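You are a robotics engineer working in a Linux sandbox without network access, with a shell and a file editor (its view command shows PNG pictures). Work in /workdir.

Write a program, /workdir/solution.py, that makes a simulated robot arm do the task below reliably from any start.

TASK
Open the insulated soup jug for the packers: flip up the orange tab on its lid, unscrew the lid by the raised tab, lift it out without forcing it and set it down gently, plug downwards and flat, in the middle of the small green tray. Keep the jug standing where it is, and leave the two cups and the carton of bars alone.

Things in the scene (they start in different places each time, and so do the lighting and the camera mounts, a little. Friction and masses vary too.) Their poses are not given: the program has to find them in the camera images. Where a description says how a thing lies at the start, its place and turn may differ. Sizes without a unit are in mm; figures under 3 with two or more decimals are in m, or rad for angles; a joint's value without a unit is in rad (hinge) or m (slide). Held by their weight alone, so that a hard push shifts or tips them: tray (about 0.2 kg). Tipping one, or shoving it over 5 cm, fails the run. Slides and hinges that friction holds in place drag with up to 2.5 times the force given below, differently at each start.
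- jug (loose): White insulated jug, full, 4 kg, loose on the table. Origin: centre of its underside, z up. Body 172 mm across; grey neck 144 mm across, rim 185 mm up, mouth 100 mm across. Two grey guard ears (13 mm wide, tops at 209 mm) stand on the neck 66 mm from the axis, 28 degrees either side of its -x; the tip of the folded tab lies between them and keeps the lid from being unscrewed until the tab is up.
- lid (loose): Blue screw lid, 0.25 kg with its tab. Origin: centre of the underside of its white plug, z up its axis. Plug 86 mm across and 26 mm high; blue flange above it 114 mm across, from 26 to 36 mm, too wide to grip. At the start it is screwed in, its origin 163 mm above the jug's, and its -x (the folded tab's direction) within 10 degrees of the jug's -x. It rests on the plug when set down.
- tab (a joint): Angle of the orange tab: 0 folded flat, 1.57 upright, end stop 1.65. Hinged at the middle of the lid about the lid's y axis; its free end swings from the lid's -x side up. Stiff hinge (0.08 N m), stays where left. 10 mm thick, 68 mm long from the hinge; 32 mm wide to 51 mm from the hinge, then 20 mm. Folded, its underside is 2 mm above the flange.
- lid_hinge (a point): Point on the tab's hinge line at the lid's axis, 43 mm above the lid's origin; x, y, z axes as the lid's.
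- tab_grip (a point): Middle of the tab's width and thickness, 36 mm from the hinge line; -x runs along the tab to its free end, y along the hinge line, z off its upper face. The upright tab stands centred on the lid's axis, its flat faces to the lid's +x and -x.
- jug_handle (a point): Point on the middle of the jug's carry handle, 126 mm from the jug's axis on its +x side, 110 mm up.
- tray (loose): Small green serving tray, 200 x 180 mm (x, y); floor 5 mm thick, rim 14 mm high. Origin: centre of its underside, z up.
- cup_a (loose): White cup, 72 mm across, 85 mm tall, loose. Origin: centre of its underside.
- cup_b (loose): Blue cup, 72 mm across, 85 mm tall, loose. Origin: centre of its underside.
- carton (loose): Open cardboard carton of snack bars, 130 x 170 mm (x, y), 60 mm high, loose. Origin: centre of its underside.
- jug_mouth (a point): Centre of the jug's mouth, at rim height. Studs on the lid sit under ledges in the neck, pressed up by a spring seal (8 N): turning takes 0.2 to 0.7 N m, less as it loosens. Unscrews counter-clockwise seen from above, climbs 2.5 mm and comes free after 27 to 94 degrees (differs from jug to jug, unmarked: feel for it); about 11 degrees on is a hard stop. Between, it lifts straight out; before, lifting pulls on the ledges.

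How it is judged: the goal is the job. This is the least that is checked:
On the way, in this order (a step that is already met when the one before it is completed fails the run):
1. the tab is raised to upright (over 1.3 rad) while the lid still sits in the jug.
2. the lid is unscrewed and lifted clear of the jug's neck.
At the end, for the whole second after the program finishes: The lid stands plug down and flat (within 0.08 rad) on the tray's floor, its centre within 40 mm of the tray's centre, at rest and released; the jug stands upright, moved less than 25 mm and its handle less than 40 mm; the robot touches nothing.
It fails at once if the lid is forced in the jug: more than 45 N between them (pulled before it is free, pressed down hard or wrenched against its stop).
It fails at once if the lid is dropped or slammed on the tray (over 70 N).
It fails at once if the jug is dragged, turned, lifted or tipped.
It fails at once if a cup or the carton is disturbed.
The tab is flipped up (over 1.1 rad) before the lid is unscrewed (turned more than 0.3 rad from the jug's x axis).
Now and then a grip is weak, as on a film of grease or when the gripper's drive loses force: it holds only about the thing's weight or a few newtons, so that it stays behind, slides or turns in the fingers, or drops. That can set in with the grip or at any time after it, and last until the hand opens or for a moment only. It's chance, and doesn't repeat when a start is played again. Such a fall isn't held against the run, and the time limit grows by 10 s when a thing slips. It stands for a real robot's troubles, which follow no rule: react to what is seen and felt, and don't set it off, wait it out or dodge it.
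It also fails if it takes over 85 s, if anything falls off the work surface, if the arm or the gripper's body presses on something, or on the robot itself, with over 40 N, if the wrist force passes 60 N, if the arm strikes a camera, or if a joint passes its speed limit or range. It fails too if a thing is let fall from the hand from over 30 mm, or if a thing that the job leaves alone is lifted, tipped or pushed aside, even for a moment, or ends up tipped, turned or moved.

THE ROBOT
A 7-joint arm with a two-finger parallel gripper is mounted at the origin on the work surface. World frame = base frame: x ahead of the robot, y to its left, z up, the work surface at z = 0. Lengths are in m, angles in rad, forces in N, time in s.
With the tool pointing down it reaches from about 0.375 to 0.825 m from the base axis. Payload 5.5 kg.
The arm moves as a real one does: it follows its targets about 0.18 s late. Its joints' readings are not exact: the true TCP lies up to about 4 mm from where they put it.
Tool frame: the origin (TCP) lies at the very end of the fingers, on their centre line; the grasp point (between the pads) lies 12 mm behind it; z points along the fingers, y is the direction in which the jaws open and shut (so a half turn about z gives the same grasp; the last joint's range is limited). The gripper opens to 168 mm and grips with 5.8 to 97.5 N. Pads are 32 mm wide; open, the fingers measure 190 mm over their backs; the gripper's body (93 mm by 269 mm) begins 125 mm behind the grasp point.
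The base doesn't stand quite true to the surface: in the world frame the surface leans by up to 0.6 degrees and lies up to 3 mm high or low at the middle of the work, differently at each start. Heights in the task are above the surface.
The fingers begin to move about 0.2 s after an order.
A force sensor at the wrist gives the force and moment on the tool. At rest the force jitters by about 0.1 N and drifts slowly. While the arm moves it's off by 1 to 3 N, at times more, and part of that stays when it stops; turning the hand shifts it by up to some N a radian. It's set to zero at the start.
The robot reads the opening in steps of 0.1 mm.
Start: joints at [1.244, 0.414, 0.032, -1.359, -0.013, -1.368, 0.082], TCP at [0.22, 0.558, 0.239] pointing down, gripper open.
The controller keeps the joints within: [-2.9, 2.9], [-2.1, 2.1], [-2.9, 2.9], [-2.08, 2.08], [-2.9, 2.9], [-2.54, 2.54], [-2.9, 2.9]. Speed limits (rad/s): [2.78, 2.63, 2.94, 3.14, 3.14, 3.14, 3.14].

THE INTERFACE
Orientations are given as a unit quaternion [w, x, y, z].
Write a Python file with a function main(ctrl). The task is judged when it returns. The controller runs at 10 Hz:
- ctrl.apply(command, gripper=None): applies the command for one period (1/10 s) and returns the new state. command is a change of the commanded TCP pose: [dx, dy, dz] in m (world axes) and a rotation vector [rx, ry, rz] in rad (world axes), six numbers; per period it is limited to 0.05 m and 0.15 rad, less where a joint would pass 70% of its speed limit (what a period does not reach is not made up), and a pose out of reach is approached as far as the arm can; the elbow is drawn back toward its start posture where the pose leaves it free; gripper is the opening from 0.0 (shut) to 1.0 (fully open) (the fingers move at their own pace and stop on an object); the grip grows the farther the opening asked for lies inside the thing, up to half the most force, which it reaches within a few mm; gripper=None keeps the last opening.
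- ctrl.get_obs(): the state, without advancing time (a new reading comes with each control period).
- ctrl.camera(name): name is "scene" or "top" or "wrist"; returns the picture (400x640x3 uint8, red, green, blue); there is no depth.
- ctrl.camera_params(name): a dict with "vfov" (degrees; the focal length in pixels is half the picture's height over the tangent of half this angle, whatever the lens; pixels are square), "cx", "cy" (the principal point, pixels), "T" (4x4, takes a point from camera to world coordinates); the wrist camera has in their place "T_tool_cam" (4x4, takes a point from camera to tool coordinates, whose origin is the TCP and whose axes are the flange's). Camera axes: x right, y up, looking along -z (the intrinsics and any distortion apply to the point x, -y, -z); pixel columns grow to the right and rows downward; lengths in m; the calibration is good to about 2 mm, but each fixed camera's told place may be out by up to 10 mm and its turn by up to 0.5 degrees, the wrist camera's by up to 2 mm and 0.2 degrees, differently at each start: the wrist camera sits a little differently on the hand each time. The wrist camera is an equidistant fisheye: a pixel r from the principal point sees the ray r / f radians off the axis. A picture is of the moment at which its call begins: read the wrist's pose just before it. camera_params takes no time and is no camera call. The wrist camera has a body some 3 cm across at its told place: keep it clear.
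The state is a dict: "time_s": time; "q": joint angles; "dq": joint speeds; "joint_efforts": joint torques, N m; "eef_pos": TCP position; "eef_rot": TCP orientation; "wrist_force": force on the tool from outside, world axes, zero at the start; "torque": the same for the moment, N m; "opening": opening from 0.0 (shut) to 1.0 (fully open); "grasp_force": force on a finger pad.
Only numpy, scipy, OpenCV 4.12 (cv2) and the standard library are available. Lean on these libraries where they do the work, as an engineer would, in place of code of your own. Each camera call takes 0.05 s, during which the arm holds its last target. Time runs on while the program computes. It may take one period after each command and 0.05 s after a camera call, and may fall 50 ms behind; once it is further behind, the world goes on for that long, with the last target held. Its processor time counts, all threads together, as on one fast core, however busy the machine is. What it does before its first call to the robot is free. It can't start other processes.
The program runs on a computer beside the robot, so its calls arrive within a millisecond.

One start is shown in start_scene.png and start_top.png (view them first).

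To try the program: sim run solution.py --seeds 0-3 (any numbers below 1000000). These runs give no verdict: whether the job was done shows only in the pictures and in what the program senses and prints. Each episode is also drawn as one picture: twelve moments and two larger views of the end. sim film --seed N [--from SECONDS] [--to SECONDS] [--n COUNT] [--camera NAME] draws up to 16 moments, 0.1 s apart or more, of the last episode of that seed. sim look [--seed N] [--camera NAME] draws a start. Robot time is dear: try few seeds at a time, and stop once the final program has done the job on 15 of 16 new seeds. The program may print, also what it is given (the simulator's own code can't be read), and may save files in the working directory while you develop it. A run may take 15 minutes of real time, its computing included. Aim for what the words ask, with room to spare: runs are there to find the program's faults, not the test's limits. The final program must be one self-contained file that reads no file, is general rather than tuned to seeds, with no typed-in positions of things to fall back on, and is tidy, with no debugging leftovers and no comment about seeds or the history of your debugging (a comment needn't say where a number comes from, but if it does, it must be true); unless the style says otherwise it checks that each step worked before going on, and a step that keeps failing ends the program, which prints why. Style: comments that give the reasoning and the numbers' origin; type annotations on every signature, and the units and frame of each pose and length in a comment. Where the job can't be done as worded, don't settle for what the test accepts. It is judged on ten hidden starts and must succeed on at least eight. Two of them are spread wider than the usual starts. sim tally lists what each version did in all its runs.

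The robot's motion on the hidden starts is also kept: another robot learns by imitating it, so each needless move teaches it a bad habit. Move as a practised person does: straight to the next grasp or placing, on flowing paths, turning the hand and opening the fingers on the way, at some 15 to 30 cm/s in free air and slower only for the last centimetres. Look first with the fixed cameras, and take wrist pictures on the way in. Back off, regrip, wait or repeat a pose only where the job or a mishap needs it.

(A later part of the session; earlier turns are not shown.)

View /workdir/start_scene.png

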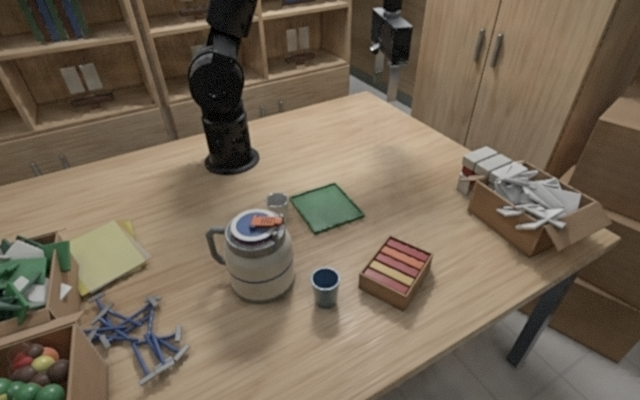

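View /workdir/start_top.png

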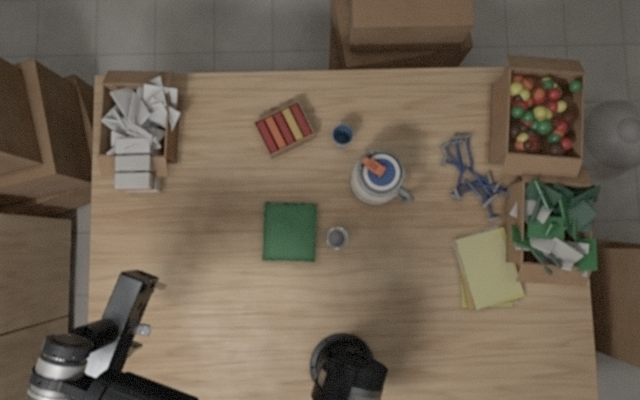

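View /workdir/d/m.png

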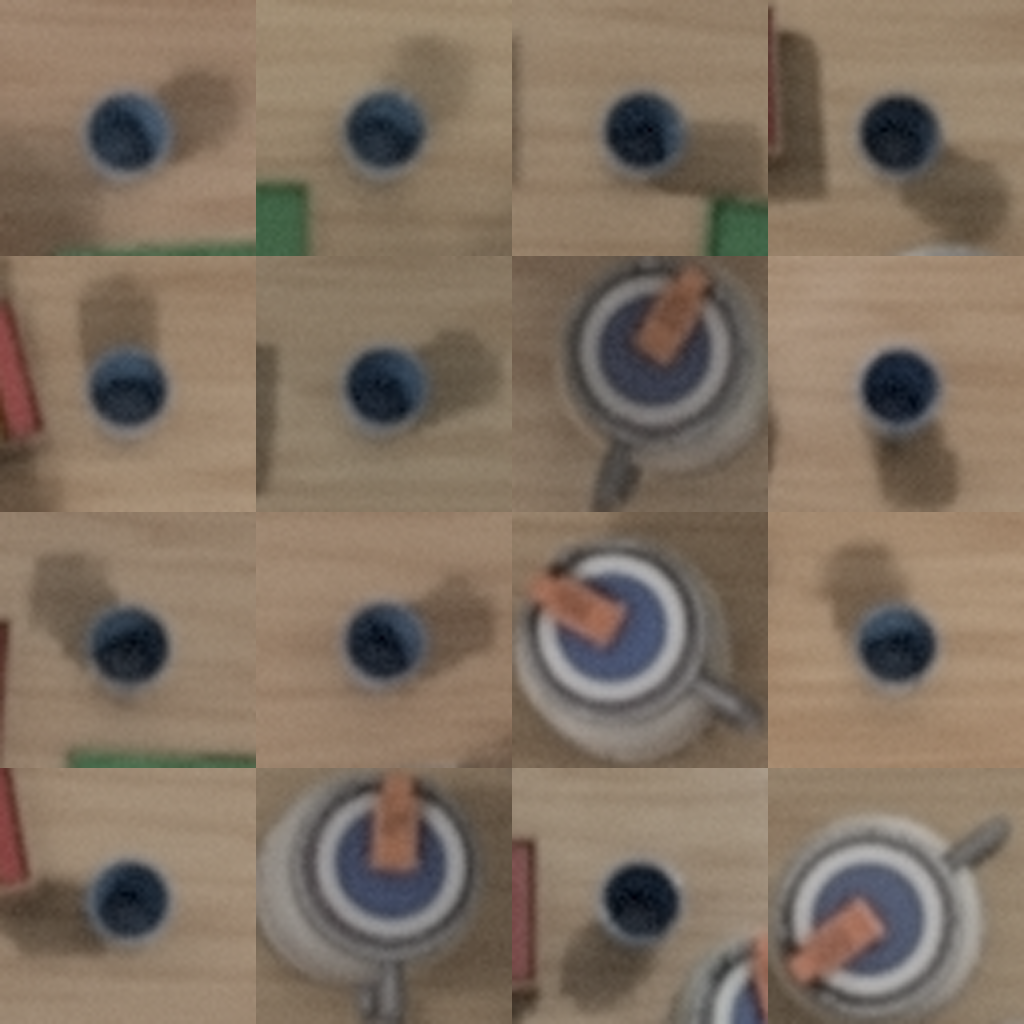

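```bash
cd /workdir; cat > e1.py <<'E'
import numpy as np, cv2, pickle, time
from scipy.spatial.transform import Rotation as Rot
def project(P,p):
    T=p['T'];c=(P-T[:3,3])@T[:3,:3];f=200/np.tan(np.radians(p['vfov'])/2)
    return np.stack([p['cx']+f*c[...,0]/-c[...,2],p['cy']+f*c[...,1]/c[...,2]],-1)
def find(im,p):
    s=.003
    xs=np.arange(.25,.95,s);ys=np.arange(-.55,.55,s)
    X,Y=np.meshgrid(xs,ys,indexing='ij')
    uv=project(np.stack([X,Y,X*0+.203],-1),p).astype(np.float32)
    r=cv2.remap(im,uv[...,0],uv[...,1],cv2.INTER_LINEAR).astype(np.float32)
    def feat(r): return np.dstack([r.mean(2)*.6,r[...,0]-r[...,2]]).astype(np.float32)
    r=feat(r)
    g=np.arange(-19,20)*s;A,B=np.meshgrid(g,g,indexing='ij');best=[]
    for a in np.radians(np.arange(0,360,10)):
        t=np.zeros((39,39,3),np.float32)+100;R=np.hypot(A,B)
        t[R<.057]=170;t[R<.044]=(65,75,115)
        u=A*np.cos(a)+B*np.sin(a);v=-A*np.sin(a)+B*np.cos(a)
        t[(u>-.005)&(abs(v)<.016)]=(190,115,80)
        m=cv2.matchTemplate(r,cv2.GaussianBlur(feat(t),(0,0),.8),cv2.TM_CCOEFF_NORMED)
        i,j=np.unravel_index(m.argmax(),m.shape);best.append((m.max(),xs[i+19],ys[j+19],a))
    return max(best)
def main(ctrl):
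    im=ctrl.camera('top');p=ctrl.camera_params('top')
    sc,x,y,a=find(im,p);print(sc,x,y,a)
    o=ctrl.get_obs();p0=np.array([.22,.558,.239]);y0=2*np.arctan2(o['eef_rot'][2],o['eef_rot'][1])
    az=np.arctan2(y,x);yaw=az+((a-az+2.4)%np.pi)-2.4
    log=[];pics=[];cur=np.r_[p0,y0]
    def go(t,n,pic=0,g=None):
        nonlocal cur
        s0=cur.copy()
        for k in range(1,n+1):
            u=k/n;u=u*u*(3-2*u);nx=s0+(t-s0)*u
            d=nx-cur;o=ctrl.apply([*d[:3],0,0,d[3]],g);cur=nx;log.append((cur,o))
            if pic and k%pic==0: pics.append((ctrl.get_obs(),ctrl.camera('wrist')))
    c=np.array([x+.034*np.cos(a),y+.034*np.sin(a)])
    go(np.r_[c,.32,yaw],35,0,.3)
    go(cur,4,4)
    go(np.r_[c,.26,yaw],8,4);go(cur,4,4)
    go(np.r_[c,.225,yaw],8);go(cur,4,4)
    pickle.dump(dict(top=im,top_p=p,wp=ctrl.camera_params('wrist'),log=log,pics=pics,est=(x,y,a)),open('d/e1_%d.pkl'%(time.time()*1000),'wb'))
if __name__=='__main__':
    import glob
    p=pickle.load(open(sorted(glob.glob('d/start*.pkl'))[0],'rb'))['top_p']
    for i in range(6,22):
        t=time.time();print(np.round(find(cv2.imread(f'pics/look_{i}.png')[...,::-1].copy(),p),3),time.time()-t)
E
python3 e1.py; sim run e1.py --seeds 0-2; python3 -c "
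import pickle,glob,cv2,numpy as np
R=[]
for f in sorted(glob.glob('d/e1*')):
    D=pickle.load(open(f,'rb'));R.append(np.hstack([D['pics'][i][1] for i in (0,3,4)]))
cv2.imwrite('d/m.png',np.vstack(R)[...,::-1])
np.set_printoptions(precision=4,suppress=True,linewidth=200)
for c,o in D['log']: print(round(o['time_s'],2),c,(o['eef_pos']-c[:3])*1000,o['wrist_force'].round(2),o['torque'].round(3),round(o['opening']*168,1),o['q'][6])
"
```

View /workdir/d/m.png

```text
[0.91  0.592 0.191 1.222] 0.23090028762817383
[ 0.896  0.538 -0.133  4.712] 0.22867465019226074
[0.872 0.49  0.188 3.142] 0.23204398155212402
[ 0.876  0.565 -0.097  1.571] 0.2297213077545166
[0.899 0.55  0.104 3.491] 0.24063730239868164
[ 0.882  0.514 -0.202  0.873] 0.24973034858703613
[0.894 0.547 0.194 5.76 ] 0.2519960403442383
[ 0.897  0.385 -0.277  3.665] 0.26610517501831055
[0.91  0.49  0.197 4.887] 0.249420166015625
[ 0.897  0.547 -0.103  1.571] 0.2379436492919922
[0.897 0.676 0.203 1.047] 0.23516392707824707
[0.878 0.394 0.263 2.269] 0.24250006675720215
[ 0.88   0.535 -0.217  1.396] 0.234999418258667
[ 0.898  0.574 -0.223  6.109] 0.24118971824645996
[ 0.887  0.664 -0.13   0.175] 0.23912525177001953
[0.886 0.445 0.143 2.094] 0.23803424835205078
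seed 0: ran (8.15 s, 0.25 s of it while the program computed)
  peaks (forces smoothed over 0.04 s; joint_speed as a share of its limit): {'wrist_N': 0.9, 'joint_speed': 0.28}
  printed:
    0.90986365 0.5920000000000003 0.1910000000000006 1.2217304763960306
seed 1: ran (8.14 s, 0.24 s of it while the program computed)
  peaks (forces smoothed over 0.04 s; joint_speed as a share of its limit): {'wrist_N': 1.09, 'joint_speed': 0.24}
  printed:
    0.89652705 0.5290000000000002 -0.11199999999999966 4.71238898038469
seed 2: ran (8.12 s, 0.23 s of it while the program computed)
  peaks (forces smoothed over 0.04 s; joint_speed as a share of its limit): {'wrist_N': 0.93, 'joint_speed': 0.09}
  printed:
    0.8833505 0.4900000000000002 0.1910000000000006 3.141592653589793
seed 0 drawn, picture: /workdir/pics/film_5_0.png
seed 1 drawn, picture: /workdir/pics/film_5_1.png
seed 2 drawn, picture: /workdir/pics/film_5_2.png
3 run
0.38 [0.2206 0.5571 0.2392 1.1922] [-0.5063  0.8051 -1.1628] [ 0.12  0.08 -0.3 ] [ 0.     0.004 -0.003] 168.0 0.081498883875796
0.47 [0.2222 0.5545 0.2398 1.1838] [-2.1422  3.4481 -1.2882] [ 0.23  0.34 -0.09] [-0.005 -0.005  0.006] 168.0 0.0815020871084728
0.57 [0.2249 0.5504 0.2407 1.1702] [-4.5622  7.6916 -0.9623] [-0.41  0.51  0.08] [ 0.026  0.032 -0.004] 154.5 0.08364426197831279
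0.68 [0.2285 0.5447 0.2419 1.1518] [-6.2484 10.9105 -0.8568] [-0.27  1.06 -0.38] [0.069 0.037 0.009] 133.6 0.08787934122018586
0.78 [0.2331 0.5377 0.2435 1.1289] [-7.4945 11.8801 -1.9505] [-0.16 -0.4   0.13] [ 0.019  0.022 -0.009] 111.8 0.0939414266863674
0.88 [0.2384 0.5293 0.2453 1.1018] [-8.555  12.9264 -2.881 ] [ 0.72 -0.25  0.05] [ 0.011  0.018 -0.009] 89.8 0.10170518590902893
0.97 [0.2445 0.5198 0.2474 1.0708] [-9.5898 14.9754 -3.4802] [-0.13  0.47  1.08] [ 0.032 -0.004  0.002] 67.8 0.1110753266786306
1.07 [0.2514 0.5092 0.2498 1.0363] [-10.6727  17.0142  -3.9522] [-0.33 -0.51  0.45] [ 0.023  0.007 -0.   ] 52.9 0.12188424473436009
1.18 [0.2588 0.4977 0.2523 0.9986] [-11.7325  18.8289  -4.3853] [-0.83 -0.27 -0.17] [ 0.022  0.018 -0.007] 50.7 0.1339571530680632
1.27 [0.2668 0.4852 0.2551 0.9581] [-12.7034  20.4994  -4.7685] [-0.6  -0.78  0.43] [0.025 0.016 0.003] 50.4 0.1471006172059035
1.38 [0.2753 0.472  0.258  0.9151] [-13.4952  22.1994  -5.1006] [ 0.1  -0.8  -0.81] [0.024 0.019 0.006] 50.4 0.16113557957964142
1.48 [0.2842 0.4582 0.261  0.87  ] [-14.0497  23.9447  -5.3868] [ 0.13 -0.06 -1.5 ] [ 0.015  0.02  -0.016] 50.4 0.17586512862770343
1.57 [0.2935 0.4437 0.2642 0.8229] [-14.3422  25.7438  -5.6239] [-0.5   0.65  0.26] [ 0.005  0.008 -0.001] 50.4 0.19109849316458175
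1.68 [0.3031 0.4288 0.2675 0.7744] [-14.7089  26.9397  -5.818 ] [ 0.01  0.15 -0.22] [ 0.005  0.007 -0.003] 50.4 0.20664462216995694
1.77 [0.3129 0.4136 0.2709 0.7247] [-15.4868  27.0277  -6.0017] [-0.23 -0.44 -0.14] [-0.006  0.009 -0.003] 50.4 0.22233593752429237
1.88 [0.3229 0.398  0.2743 0.6742] [-16.0179  27.2381  -6.1316] [-0.18 -0.79  0.77] [ 0.005  0.011 -0.004] 50.4 0.23799598238701114
1.98 [0.3329 0.3824 0.2778 0.6231] [-16.3687  27.4106  -6.2235] [-0.8   0.29 -1.  ] [ 0.001  0.006 -0.004] 50.4 0.25345616757339856
2.08 [0.3431 0.3666 0.2812 0.5719] [-16.5762  27.4977  -6.2801] [ 0.27 -0.24 -0.89] [0.004 0.009 0.01 ] 50.4 0.26858314311442655
2.17 [0.3531 0.351  0.2847 0.5209] [-16.6455  27.4501  -6.3014] [ 0.02  0.56 -0.03] [ 0.006  0.001 -0.005] 50.4 0.283258556887691
2.27 [0.3631 0.3354 0.2881 0.4704] [-16.5822  27.2647  -6.2829] [ 0.48 -0.5  -0.08] [ 0.001  0.003 -0.002] 50.4 0.29738363618945646
2.38 [0.3729 0.3202 0.2915 0.4207] [-16.4123  26.8981  -6.2505] [-0.8  -0.09  0.11] [-0.005 -0.003 -0.009] 50.4 0.3108700484972009
2.48 [0.3825 0.3053 0.2948 0.3721] [-16.5363  25.9281  -6.6524] [-0.74 -0.64 -0.22] [ 0.016 -0.008 -0.006] 50.4 0.3236826928842542
2.58 [0.3918 0.2908 0.298  0.3251] [-17.0771  24.3026  -7.5703] [-0.34 -0.35  0.73] [-0.035  0.005  0.003] 50.4 0.3357859539268047
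2.67 [0.4007 0.277  0.301  0.2799] [-16.5885  23.5047  -7.4108] [-1.01 -0.25 -0.65] [-0.018  0.001 -0.002] 50.4 0.3471728560857977
2.77 [0.4092 0.2638 0.3039 0.2369] [-15.2348  23.1702  -6.4315] [ 0.02  0.65 -0.79] [-0.007 -0.015  0.003] 50.4 0.3578522006917328
2.88 [0.4172 0.2513 0.3067 0.1964] [-14.1316  22.2861  -5.7423] [-0.59 -0.03 -0.44] [-0.008 -0.021 -0.006] 50.4 0.36785867849143083
2.98 [0.4246 0.2398 0.3092 0.1588] [-13.1444  21.0155  -4.9424] [ 0.12 -0.9   0.14] [-0.013 -0.011 -0.005] 50.4 0.37720478273904645
3.08 [0.4315 0.2292 0.3116 0.1243] [-12.0473  19.5307  -3.8183] [-0.16 -0.59 -0.16] [-0.032 -0.003 -0.005] 50.4 0.3859346654088775
3.17 [0.4376 0.2197 0.3137 0.0933] [-10.8563  17.8389  -2.6629] [-0.   -1.12  0.46] [-0.036 -0.002 -0.002] 50.4 0.3940433219585391
3.27 [0.4429 0.2113 0.3155 0.0662] [-9.6157 15.9166 -2.4601] [-0.19 -0.61 -0.62] [-0.04  -0.006  0.001] 50.4 0.4015511766502412
3.38 [0.4475 0.2043 0.3171 0.0433] [-8.3477 13.8    -2.7611] [-0.34 -0.86  0.69] [-0.02  -0.021 -0.004] 50.4 0.4084351576134076
3.48 [0.4511 0.1986 0.3183 0.0248] [-6.9155 11.4036 -2.8045] [-0.7  -0.43  0.02] [-0.012 -0.013 -0.005] 50.4 0.41466590135441905
3.58 [0.4538 0.1945 0.3192 0.0113] [-5.1732  8.1837 -2.3681] [ 0.26 -0.14  0.49] [-0.031 -0.02  -0.012] 50.4 0.42019439758123084
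3.67 [0.4554 0.1919 0.3198 0.0029] [-3.2944  4.4101 -1.6664] [-0.37 -1.85  0.33] [-0.077 -0.029 -0.002] 50.4 0.424949980392482
3.77 [0.456 0.191 0.32  0.   ] [-1.77    2.2269 -1.1464] [-0.58 -0.52  0.41] [-0.074 -0.017 -0.004] 50.4 0.42885257587881953
3.88 [0.456 0.191 0.32  0.   ] [-0.9792  1.8169 -1.2837] [-0.53  0.04  0.39] [ 0.004  0.004 -0.007] 50.4 0.43184159556330864
3.98 [0.456 0.191 0.32  0.   ] [-0.2163  1.4407 -1.572 ] [-0.33 -0.25  0.34] [-0.024 -0.02  -0.002] 50.4 0.4341097620717805
4.08 [0.456 0.191 0.32  0.   ] [ 0.582   1.3866 -1.5672] [ 0.24 -0.5  -0.21] [-0.002 -0.004 -0.002] 50.4 0.4359807941606713
4.17 [0.456 0.191 0.32  0.   ] [ 1.3262  1.5121 -0.5732] [-0.61 -0.36  0.44] [ 0.011 -0.017 -0.004] 50.4 0.43765525205204275
4.33 [0.456  0.191  0.3174 0.    ] [0.8524 0.9687 2.5524] [ 0.17 -0.35  0.32] [-0.002 -0.003 -0.004] 50.4 0.43965435504620953
4.42 [0.456  0.191  0.3106 0.    ] [-0.7716 -0.1165  7.955 ] [-0.42 -0.26  0.96] [-0.009 -0.03   0.001] 50.4 0.44068499499848335
4.53 [0.456 0.191 0.301 0.   ] [-0.9918 -0.3006 13.1711] [-0.87 -0.17  1.25] [-0.015 -0.01  -0.014] 50.4 0.44148106833315326
4.62 [0.456 0.191 0.29  0.   ] [-0.5374 -0.0296 16.8783] [-0.36 -0.78  0.54] [-0.005 -0.002 -0.013] 50.4 0.4419368114553592
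4.78 [0.456 0.191 0.279 0.   ] [-0.8079 -0.1853 15.7236] [ 0.26 -0.6  -0.42] [-0.019  0.046  0.002] 50.4 0.44211525050145345
4.88 [0.456  0.191  0.2694 0.    ] [ 0.1932  0.1589 17.6659] [ 0.45 -0.7   0.77] [-0.011 -0.013 -0.005] 50.4 0.44210910543293847
4.97 [0.456  0.191  0.2626 0.    ] [ 0.1869  0.1873 14.542 ] [-0.7  -0.58 -0.97] [-0.009  0.002 -0.005] 50.4 0.4421126949096472
5.08 [0.456 0.191 0.26  0.   ] [-0.3317  0.0592  7.9832] [-0.14 -0.31 -1.18] [-0.008  0.01   0.002] 50.4 0.4421105016937587
5.22 [0.456 0.191 0.26  0.   ] [-0.2571 -0.0238  1.0449] [-0.58 -0.4  -0.64] [-0.005 -0.005 -0.01 ] 50.4 0.4421720942283339
5.33 [0.456 0.191 0.26  0.   ] [ 0.2162  0.073  -0.0844] [-0.24 -0.38  0.07] [-0.003 -0.001  0.   ] 50.4 0.4430478782012863
5.42 [0.456 0.191 0.26  0.   ] [ 0.3533  0.1684 -0.8228] [-0.62 -0.05  0.25] [-0.01 -0.01 -0.01] 50.4 0.4439729333757121
5.53 [0.456 0.191 0.26  0.   ] [ 0.2179  0.1673 -1.5418] [-0.99 -0.26  0.06] [-0.012 -0.    -0.012] 50.4 0.44494969401952755
5.67 [0.456  0.191  0.2585 0.    ] [ 0.1389  0.1346 -0.305 ] [-0.61 -0.34  0.23] [-0.005 -0.01  -0.006] 50.4 0.44619196933283484
5.78 [0.456  0.191  0.2545 0.    ] [0.3874 0.1592 3.5415] [-0.42 -0.61  0.81] [-0.009  0.003 -0.008] 50.4 0.4468250699942569
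5.88 [0.456  0.191  0.2489 0.    ] [0.5043 0.2698 7.1993] [-0.26 -0.75  0.74] [-0.006 -0.007 -0.003] 50.4 0.4473005145504807
5.97 [0.456  0.191  0.2425 0.    ] [0.4228 0.3379 9.9229] [-0.57 -0.04  0.17] [-0.004  0.009 -0.003] 50.4 0.4475360363082389
6.08 [0.456  0.191  0.2361 0.    ] [ 0.4293  0.3607 11.7843] [-0.78 -0.31  0.81] [-0.012  0.019 -0.002] 50.4 0.44759099884109765
6.17 [0.456  0.191  0.2305 0.    ] [ 0.4359  0.3201 11.5277] [-0.19 -0.01  0.47] [-0.008  0.013 -0.005] 50.4 0.44759135524873345
6.28 [0.456  0.191  0.2265 0.    ] [0.2351 0.1897 8.8198] [-0.18 -1.29 -0.46] [-0.007  0.005  0.003] 50.4 0.4475895404540495
6.38 [0.456 0.191 0.225 0.   ] [-0.02    0.0982  4.6479] [-0.42  0.01 -0.66] [-0.003  0.001 -0.017] 50.4 0.44759106829694056
6.47 [0.456 0.191 0.225 0.   ] [-0.1065  0.0706  1.2423] [-0.56 -0.22 -0.49] [-0.001 -0.007 -0.012] 50.4 0.44758722100485643
6.58 [0.456 0.191 0.225 0.   ] [0.1042 0.0926 0.0146] [-0.45 -0.67 -0.57] [-0.01  -0.003 -0.008] 50.4 0.4482552653891048
6.67 [0.456 0.191 0.225 0.   ] [ 0.2725  0.1753 -0.5085] [-0.55 -0.29 -0.18] [-0.008 -0.003 -0.009] 50.4 0.44887593076165294
6.78 [0.456 0.191 0.225 0.   ] [ 0.2355  0.158  -0.9348] [-0.34 -0.21 -0.22] [-0.002 -0.     0.002] 50.4 0.4495043978476547
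```

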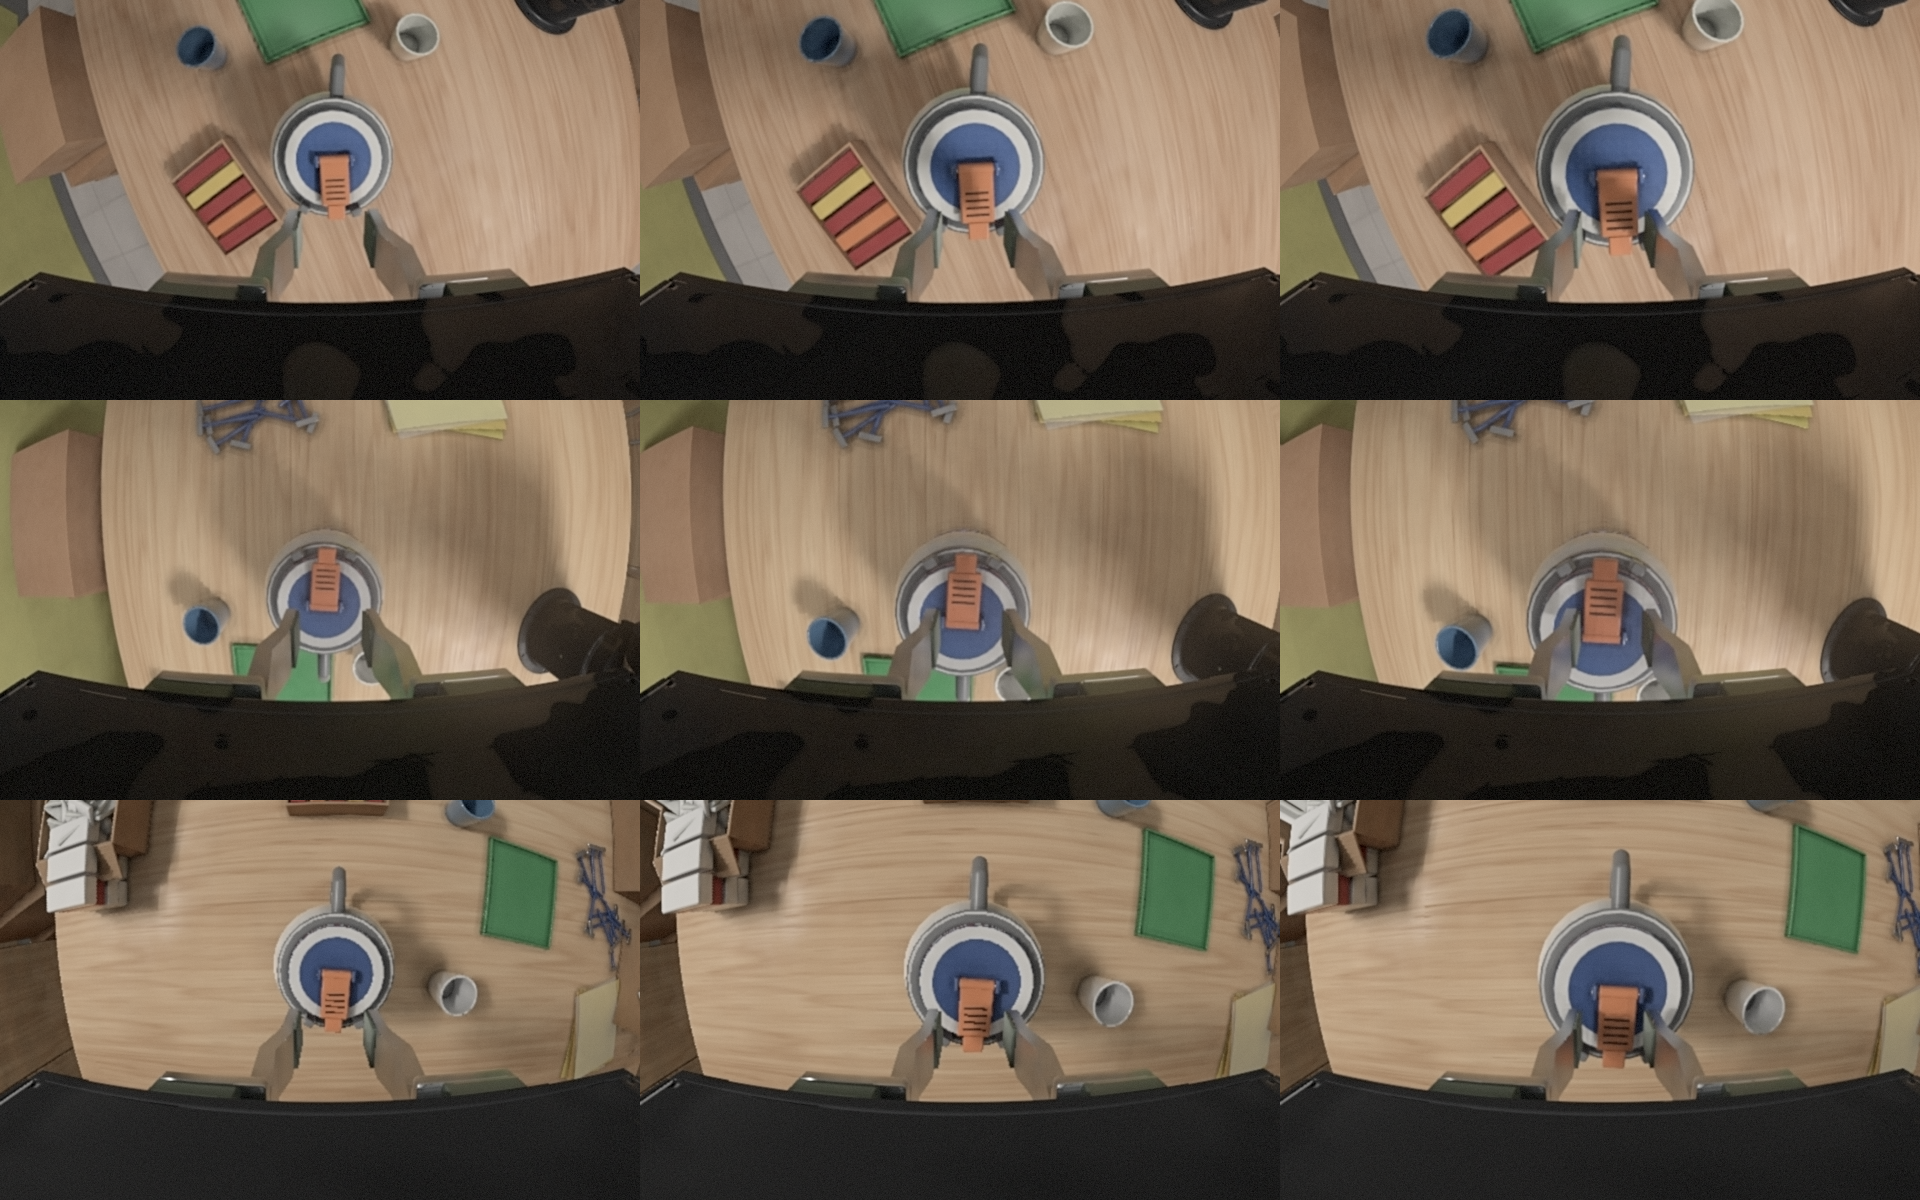

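```bash
cd /workdir; cat > t2.py <<'E'
import pickle,glob,cv2,numpy as np
from scipy.spatial.transform import Rotation as Rot
def camT(o,wp):
    T=np.eye(4);q=o['eef_rot'];T[:3,:3]=Rot.from_quat([*q[1:],q[0]]).as_matrix();T[:3,3]=o['eef_pos'];return T@wp['T_tool_cam']
def proj(P,T,p):
    c=((P-T[:3,3])@T[:3,:3])*[1,-1,-1];f=200/np.tan(np.radians(p['vfov'])/2)
    r=np.hypot(c[...,0],c[...,1])+1e-12;th=np.arctan2(r,c[...,2])
    return np.stack([p['cx']+f*th*c[...,0]/r,p['cy']+f*th*c[...,1]/r],-1)
if __name__=='__main__':
  R=[]
  for f in sorted(glob.glob('d/e1*')):
    D=pickle.load(open(f,'rb'));x,y,a=D['est'];row=[]
    for i in (0,3,4):
        o,im=D['pics'][i];g=(np.arange(600)-300)*.0003;V,U=np.meshgrid(g,g)
        P=np.stack([x+U*np.cos(a)-V*np.sin(a),y+U*np.sin(a)+V*np.cos(a),U*0+.199],-1)
        uv=proj(P,camT(o,D['wp']),D['wp']).astype(np.float32)
        row.append(cv2.remap(im,uv[...,0],uv[...,1],cv2.INTER_CUBIC))
    R.append(np.hstack(row))
  cv2.imwrite('d/m.png',np.vstack(R)[...,::-1])
E
python3 t2.py
```

View /workdir/d/m.png

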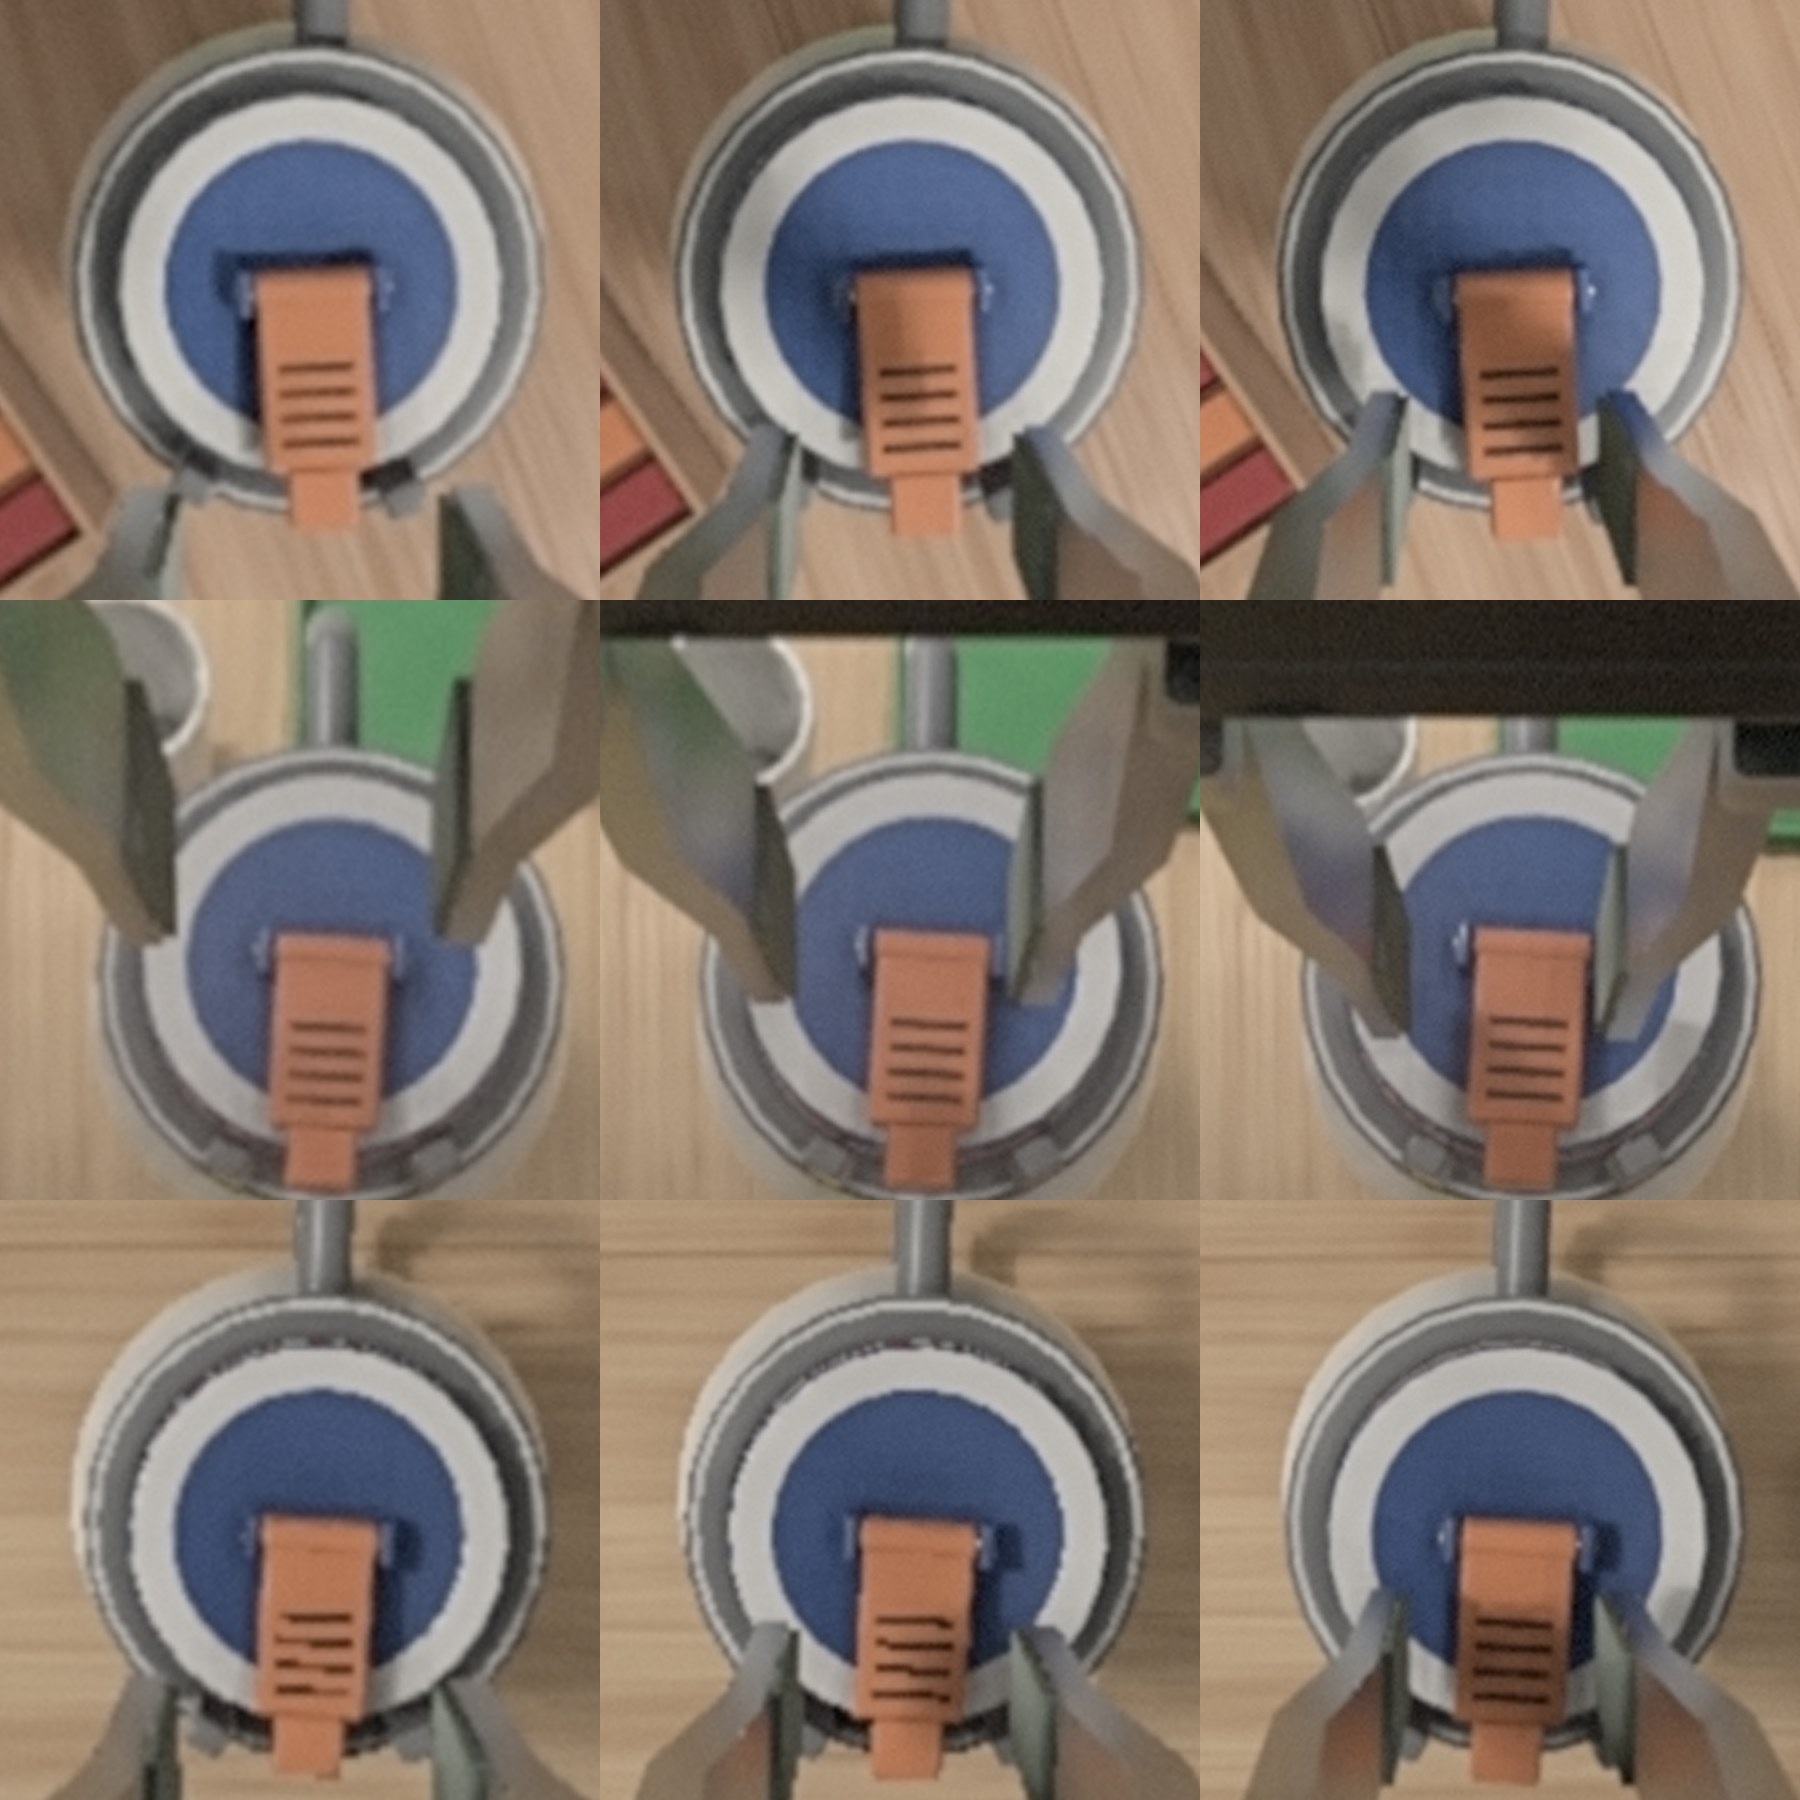

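```bash
cd /workdir; cat > t3.py <<'E'
from t2 import *
R=[]
for f in sorted(glob.glob('d/e1*')):
    D=pickle.load(open(f,'rb'));o,im=D['pics'][0]
    print(D['wp']['T_tool_cam'][:3,3],o['opening']*168)
    R.append(cv2.resize(im[195:310,245:425],None,fx=6,fy=6,interpolation=cv2.INTER_CUBIC))
    for y in (-1,1):
      for x,z in ((.016,0),(-.016,0),(.016,-.024),(-.016,-.024)):
        uv=proj(np.array([x,y*o['opening']*.084,z]),D['wp']['T_tool_cam'],D['wp'])
        cv2.circle(R[-1],tuple(int(v) for v in ((uv-[245,195]+.5)*6)),3,(255,0,0),-1)
cv2.imwrite('d/m.png',np.vstack(R)[...,::-1])
E
python3 t3.py
```

View /workdir/d/m.png

```text
[ 0.08336043 -0.00617386 -0.23913619] 50.38797709923664
[ 0.0833602  -0.00617163 -0.23913668] 50.38797709923664
[ 0.08336075 -0.00617014 -0.23913674] 50.38797709923664
```

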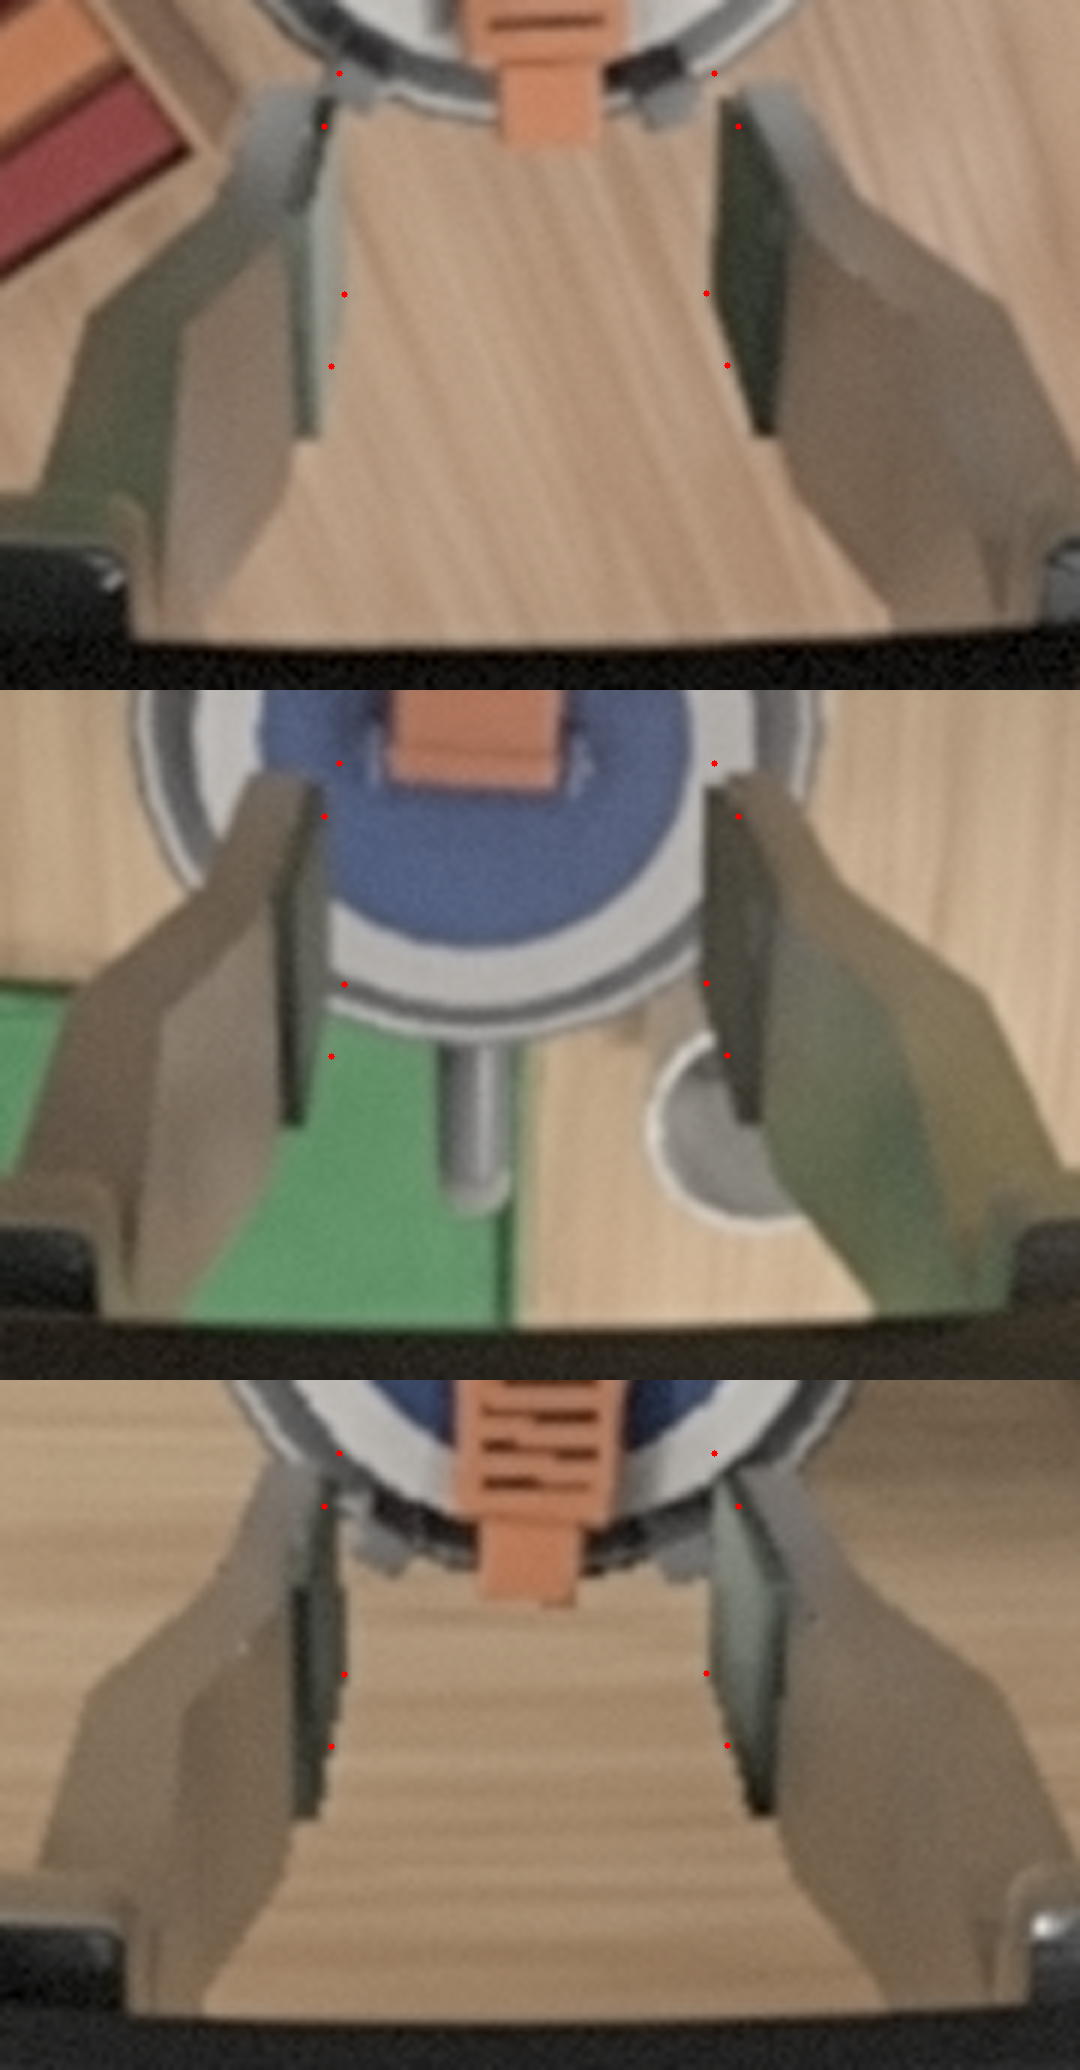

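```bash
cd /workdir; cat > lib.py <<'E'
import numpy as np, cv2, pickle, time
from scipy.spatial.transform import Rotation as Rot
from scipy.optimize import least_squares
from scipy.ndimage import gaussian_filter1d
def camT(o,wp):
    T=np.eye(4);q=o['eef_rot'];T[:3,:3]=Rot.from_quat([*q[1:],q[0]]).as_matrix();T[:3,3]=o['eef_pos'];return T@wp['T_tool_cam']
def proj(P,T,p):
    c=((P-T[:3,3])@T[:3,:3])*[1,-1,-1];f=200/np.tan(np.radians(p['vfov'])/2)
    r=np.hypot(c[...,0],c[...,1])+1e-12;th=np.arctan2(r,c[...,2])
    return np.stack([p['cx']+f*th*c[...,0]/r,p['cy']+f*th*c[...,1]/r],-1)
def samp(im,uv):
    uv=uv.astype(np.float32);return cv2.remap(im,uv[...,0],uv[...,1],cv2.INTER_LINEAR)
def edges(prof,s):
    g=gaussian_filter1d(prof,.0008/(s[1]-s[0]),axis=1,order=1,mode='nearest');i=np.clip(g.argmax(1),1,len(s)-2);k=np.arange(len(i))
    a,b,c=g[k,i-1],g[k,i],g[k,i+1];d=np.clip((a-c)/(2*(a-2*b+c)-1e-9),-1,1)
    return s[i]+d*(s[1]-s[0]),b
def fit(im,T,p,pose,RI=.0435,verbose=False):
    im=im.astype(np.float32);pose=np.array(pose,float)
    def W(L,q): return L@Rot.from_euler('z',q[3]).as_matrix().T+q[:3]
    an=np.radians(np.arange(35,326,5));n=np.c_[np.cos(an),np.sin(an),0*an]
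    u=np.arange(.008,.049,.002)
    L=np.vstack([n*RI,n*.057,np.c_[u,u*0+.016,u*0+.012],np.c_[u,u*0-.016,u*0+.012]])
    N=np.vstack([n,-n,np.tile([0,-1,0],(len(u),1)),np.tile([0,1,0],(len(u),1))])
    kind=np.r_[an*0,an*0+1,u*0+2,u*0+2]
    for w in (.010,.005,.003):
        s=np.arange(-w,w+1e-6,.0004)
        c=samp(im,proj(W(L[:,None]+N[:,None]*s[None,:,None],pose),T,p))
        prof=np.where((kind==2)[:,None],c[...,0]-c[...,2],np.where((kind==0)[:,None],c[...,0]-.5*c[...,2],c.min(2)))
        if w>.006: use=kind!=1
        else: use=kind>=0
        e,st=edges(prof,s)
        for k in range(3): use&=(kind!=k)|(st>.5*np.percentile(st[kind==k],70))
        uv=proj(W(L+N*e[:,None],pose),T,p)[use];nn=proj(W(L+N*(e[:,None]+1e-4),pose),T,p)[use]-uv
        t=proj(W(L+N*e[:,None]+np.cross(N,[0,0,1e-4]),pose),T,p)[use]-uv;nn=np.c_[t[:,1],-t[:,0]];nn/=np.linalg.norm(nn,axis=1)[:,None]
        r=least_squares(lambda q:((proj(W(L[use],q),T,p)-uv)*nn).sum(1),pose,loss='cauchy',f_scale=.5 if w<.006 else 1.5,x_scale=[.001,.001,.001,.02]);pose=r.x
    if verbose: print([ (round(np.median(e[use&(kind==k)])*1000,2),int((abs(r.fun[kind[use]==k])<.7).sum())) for k in range(3)],end=' ')
    return pose
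E
cat > t4.py <<'E'
from lib import *
import glob
np.set_printoptions(precision=2,suppress=True)
for f in sorted(glob.glob('d/e1*')):
    D=pickle.load(open(f,'rb'));x,y,a=D['est'];print(x,y,np.degrees(a))
    for o,im in D['pics']:
        t=time.time();q=fit(im,camT(o,D['wp']),D['wp'],[x,y,.199,a],verbose=True);print(q*[1e3,1e3,1e3,57.3],o['eef_pos'][2].round(3),round(time.time()-t,3))
E
python3 t4.py
```

```text
0.5920000000000003 0.1910000000000006 70.0
[(np.float64(0.19), 59), (np.float64(0.26), 59), (np.float64(-0.33), 42)] [587.64 187.93 201.1   73.21] 0.319 0.018
[(np.float64(0.23), 59), (np.float64(0.27), 59), (np.float64(-0.33), 42)] [587.62 188.   201.23  73.32] 0.306 0.013
[(np.float64(0.28), 59), (np.float64(0.31), 59), (np.float64(-0.27), 42)] [587.41 188.13 201.52  73.34] 0.268 0.011
[(np.float64(0.32), 59), (np.float64(0.35), 54), (np.float64(-0.26), 42)] [587.37 188.14 201.5   73.38] 0.26 0.012
[(np.float64(0.45), 46), (np.float64(0.28), 48), (np.float64(-0.07), 42)] [587.29 188.28 201.3   73.29] 0.224 0.013
0.5290000000000002 -0.11199999999999966 270.0
[(np.float64(0.68), 14), (np.float64(-0.62), 7), (np.float64(0.24), 38)] [ 539.31 -118.45  211.43  266.85] 0.319 0.016
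[(np.float64(0.21), 12), (np.float64(0.01), 7), (np.float64(0.23), 38)] [ 539.1  -119.    210.66  987.22] 0.307 0.016
[(np.float64(0.09), 11), (np.float64(-0.48), 6), (np.float64(0.58), 21)] [ 535.02 -125.08  220.71  273.48] 0.268 0.028
[(np.float64(0.29), 16), (np.float64(-0.88), 5), (np.float64(0.84), 14)] [ 535.49 -128.28  226.09  272.99] 0.26 0.034
[(np.float64(-0.52), 13), (np.float64(-0.55), 6), (np.float64(-0.13), 6)] [ 530.28 -105.96  183.56 1001.74] 0.223 0.02
0.4900000000000002 0.1910000000000006 180.0
[(np.float64(0.17), 59), (np.float64(0.2), 54), (np.float64(-0.32), 41)] [479.51 185.5  197.31 176.41] 0.319 0.014
[(np.float64(0.17), 58), (np.float64(0.24), 55), (np.float64(-0.24), 42)] [479.45 185.65 197.19 176.64] 0.307 0.013
[(np.float64(0.21), 59), (np.float64(0.27), 42), (np.float64(-0.21), 42)] [479.26 185.77 197.52 176.41] 0.268 0.016
[(np.float64(0.29), 54), (np.float64(0.31), 42), (np.float64(-0.11), 35)] [479.2  185.81 197.87 176.4 ] 0.258 0.016
[(np.float64(0.29), 48), (np.float64(0.34), 40), (np.float64(-0.11), 36)] [479.15 185.98 197.64 176.68] 0.224 0.013
```

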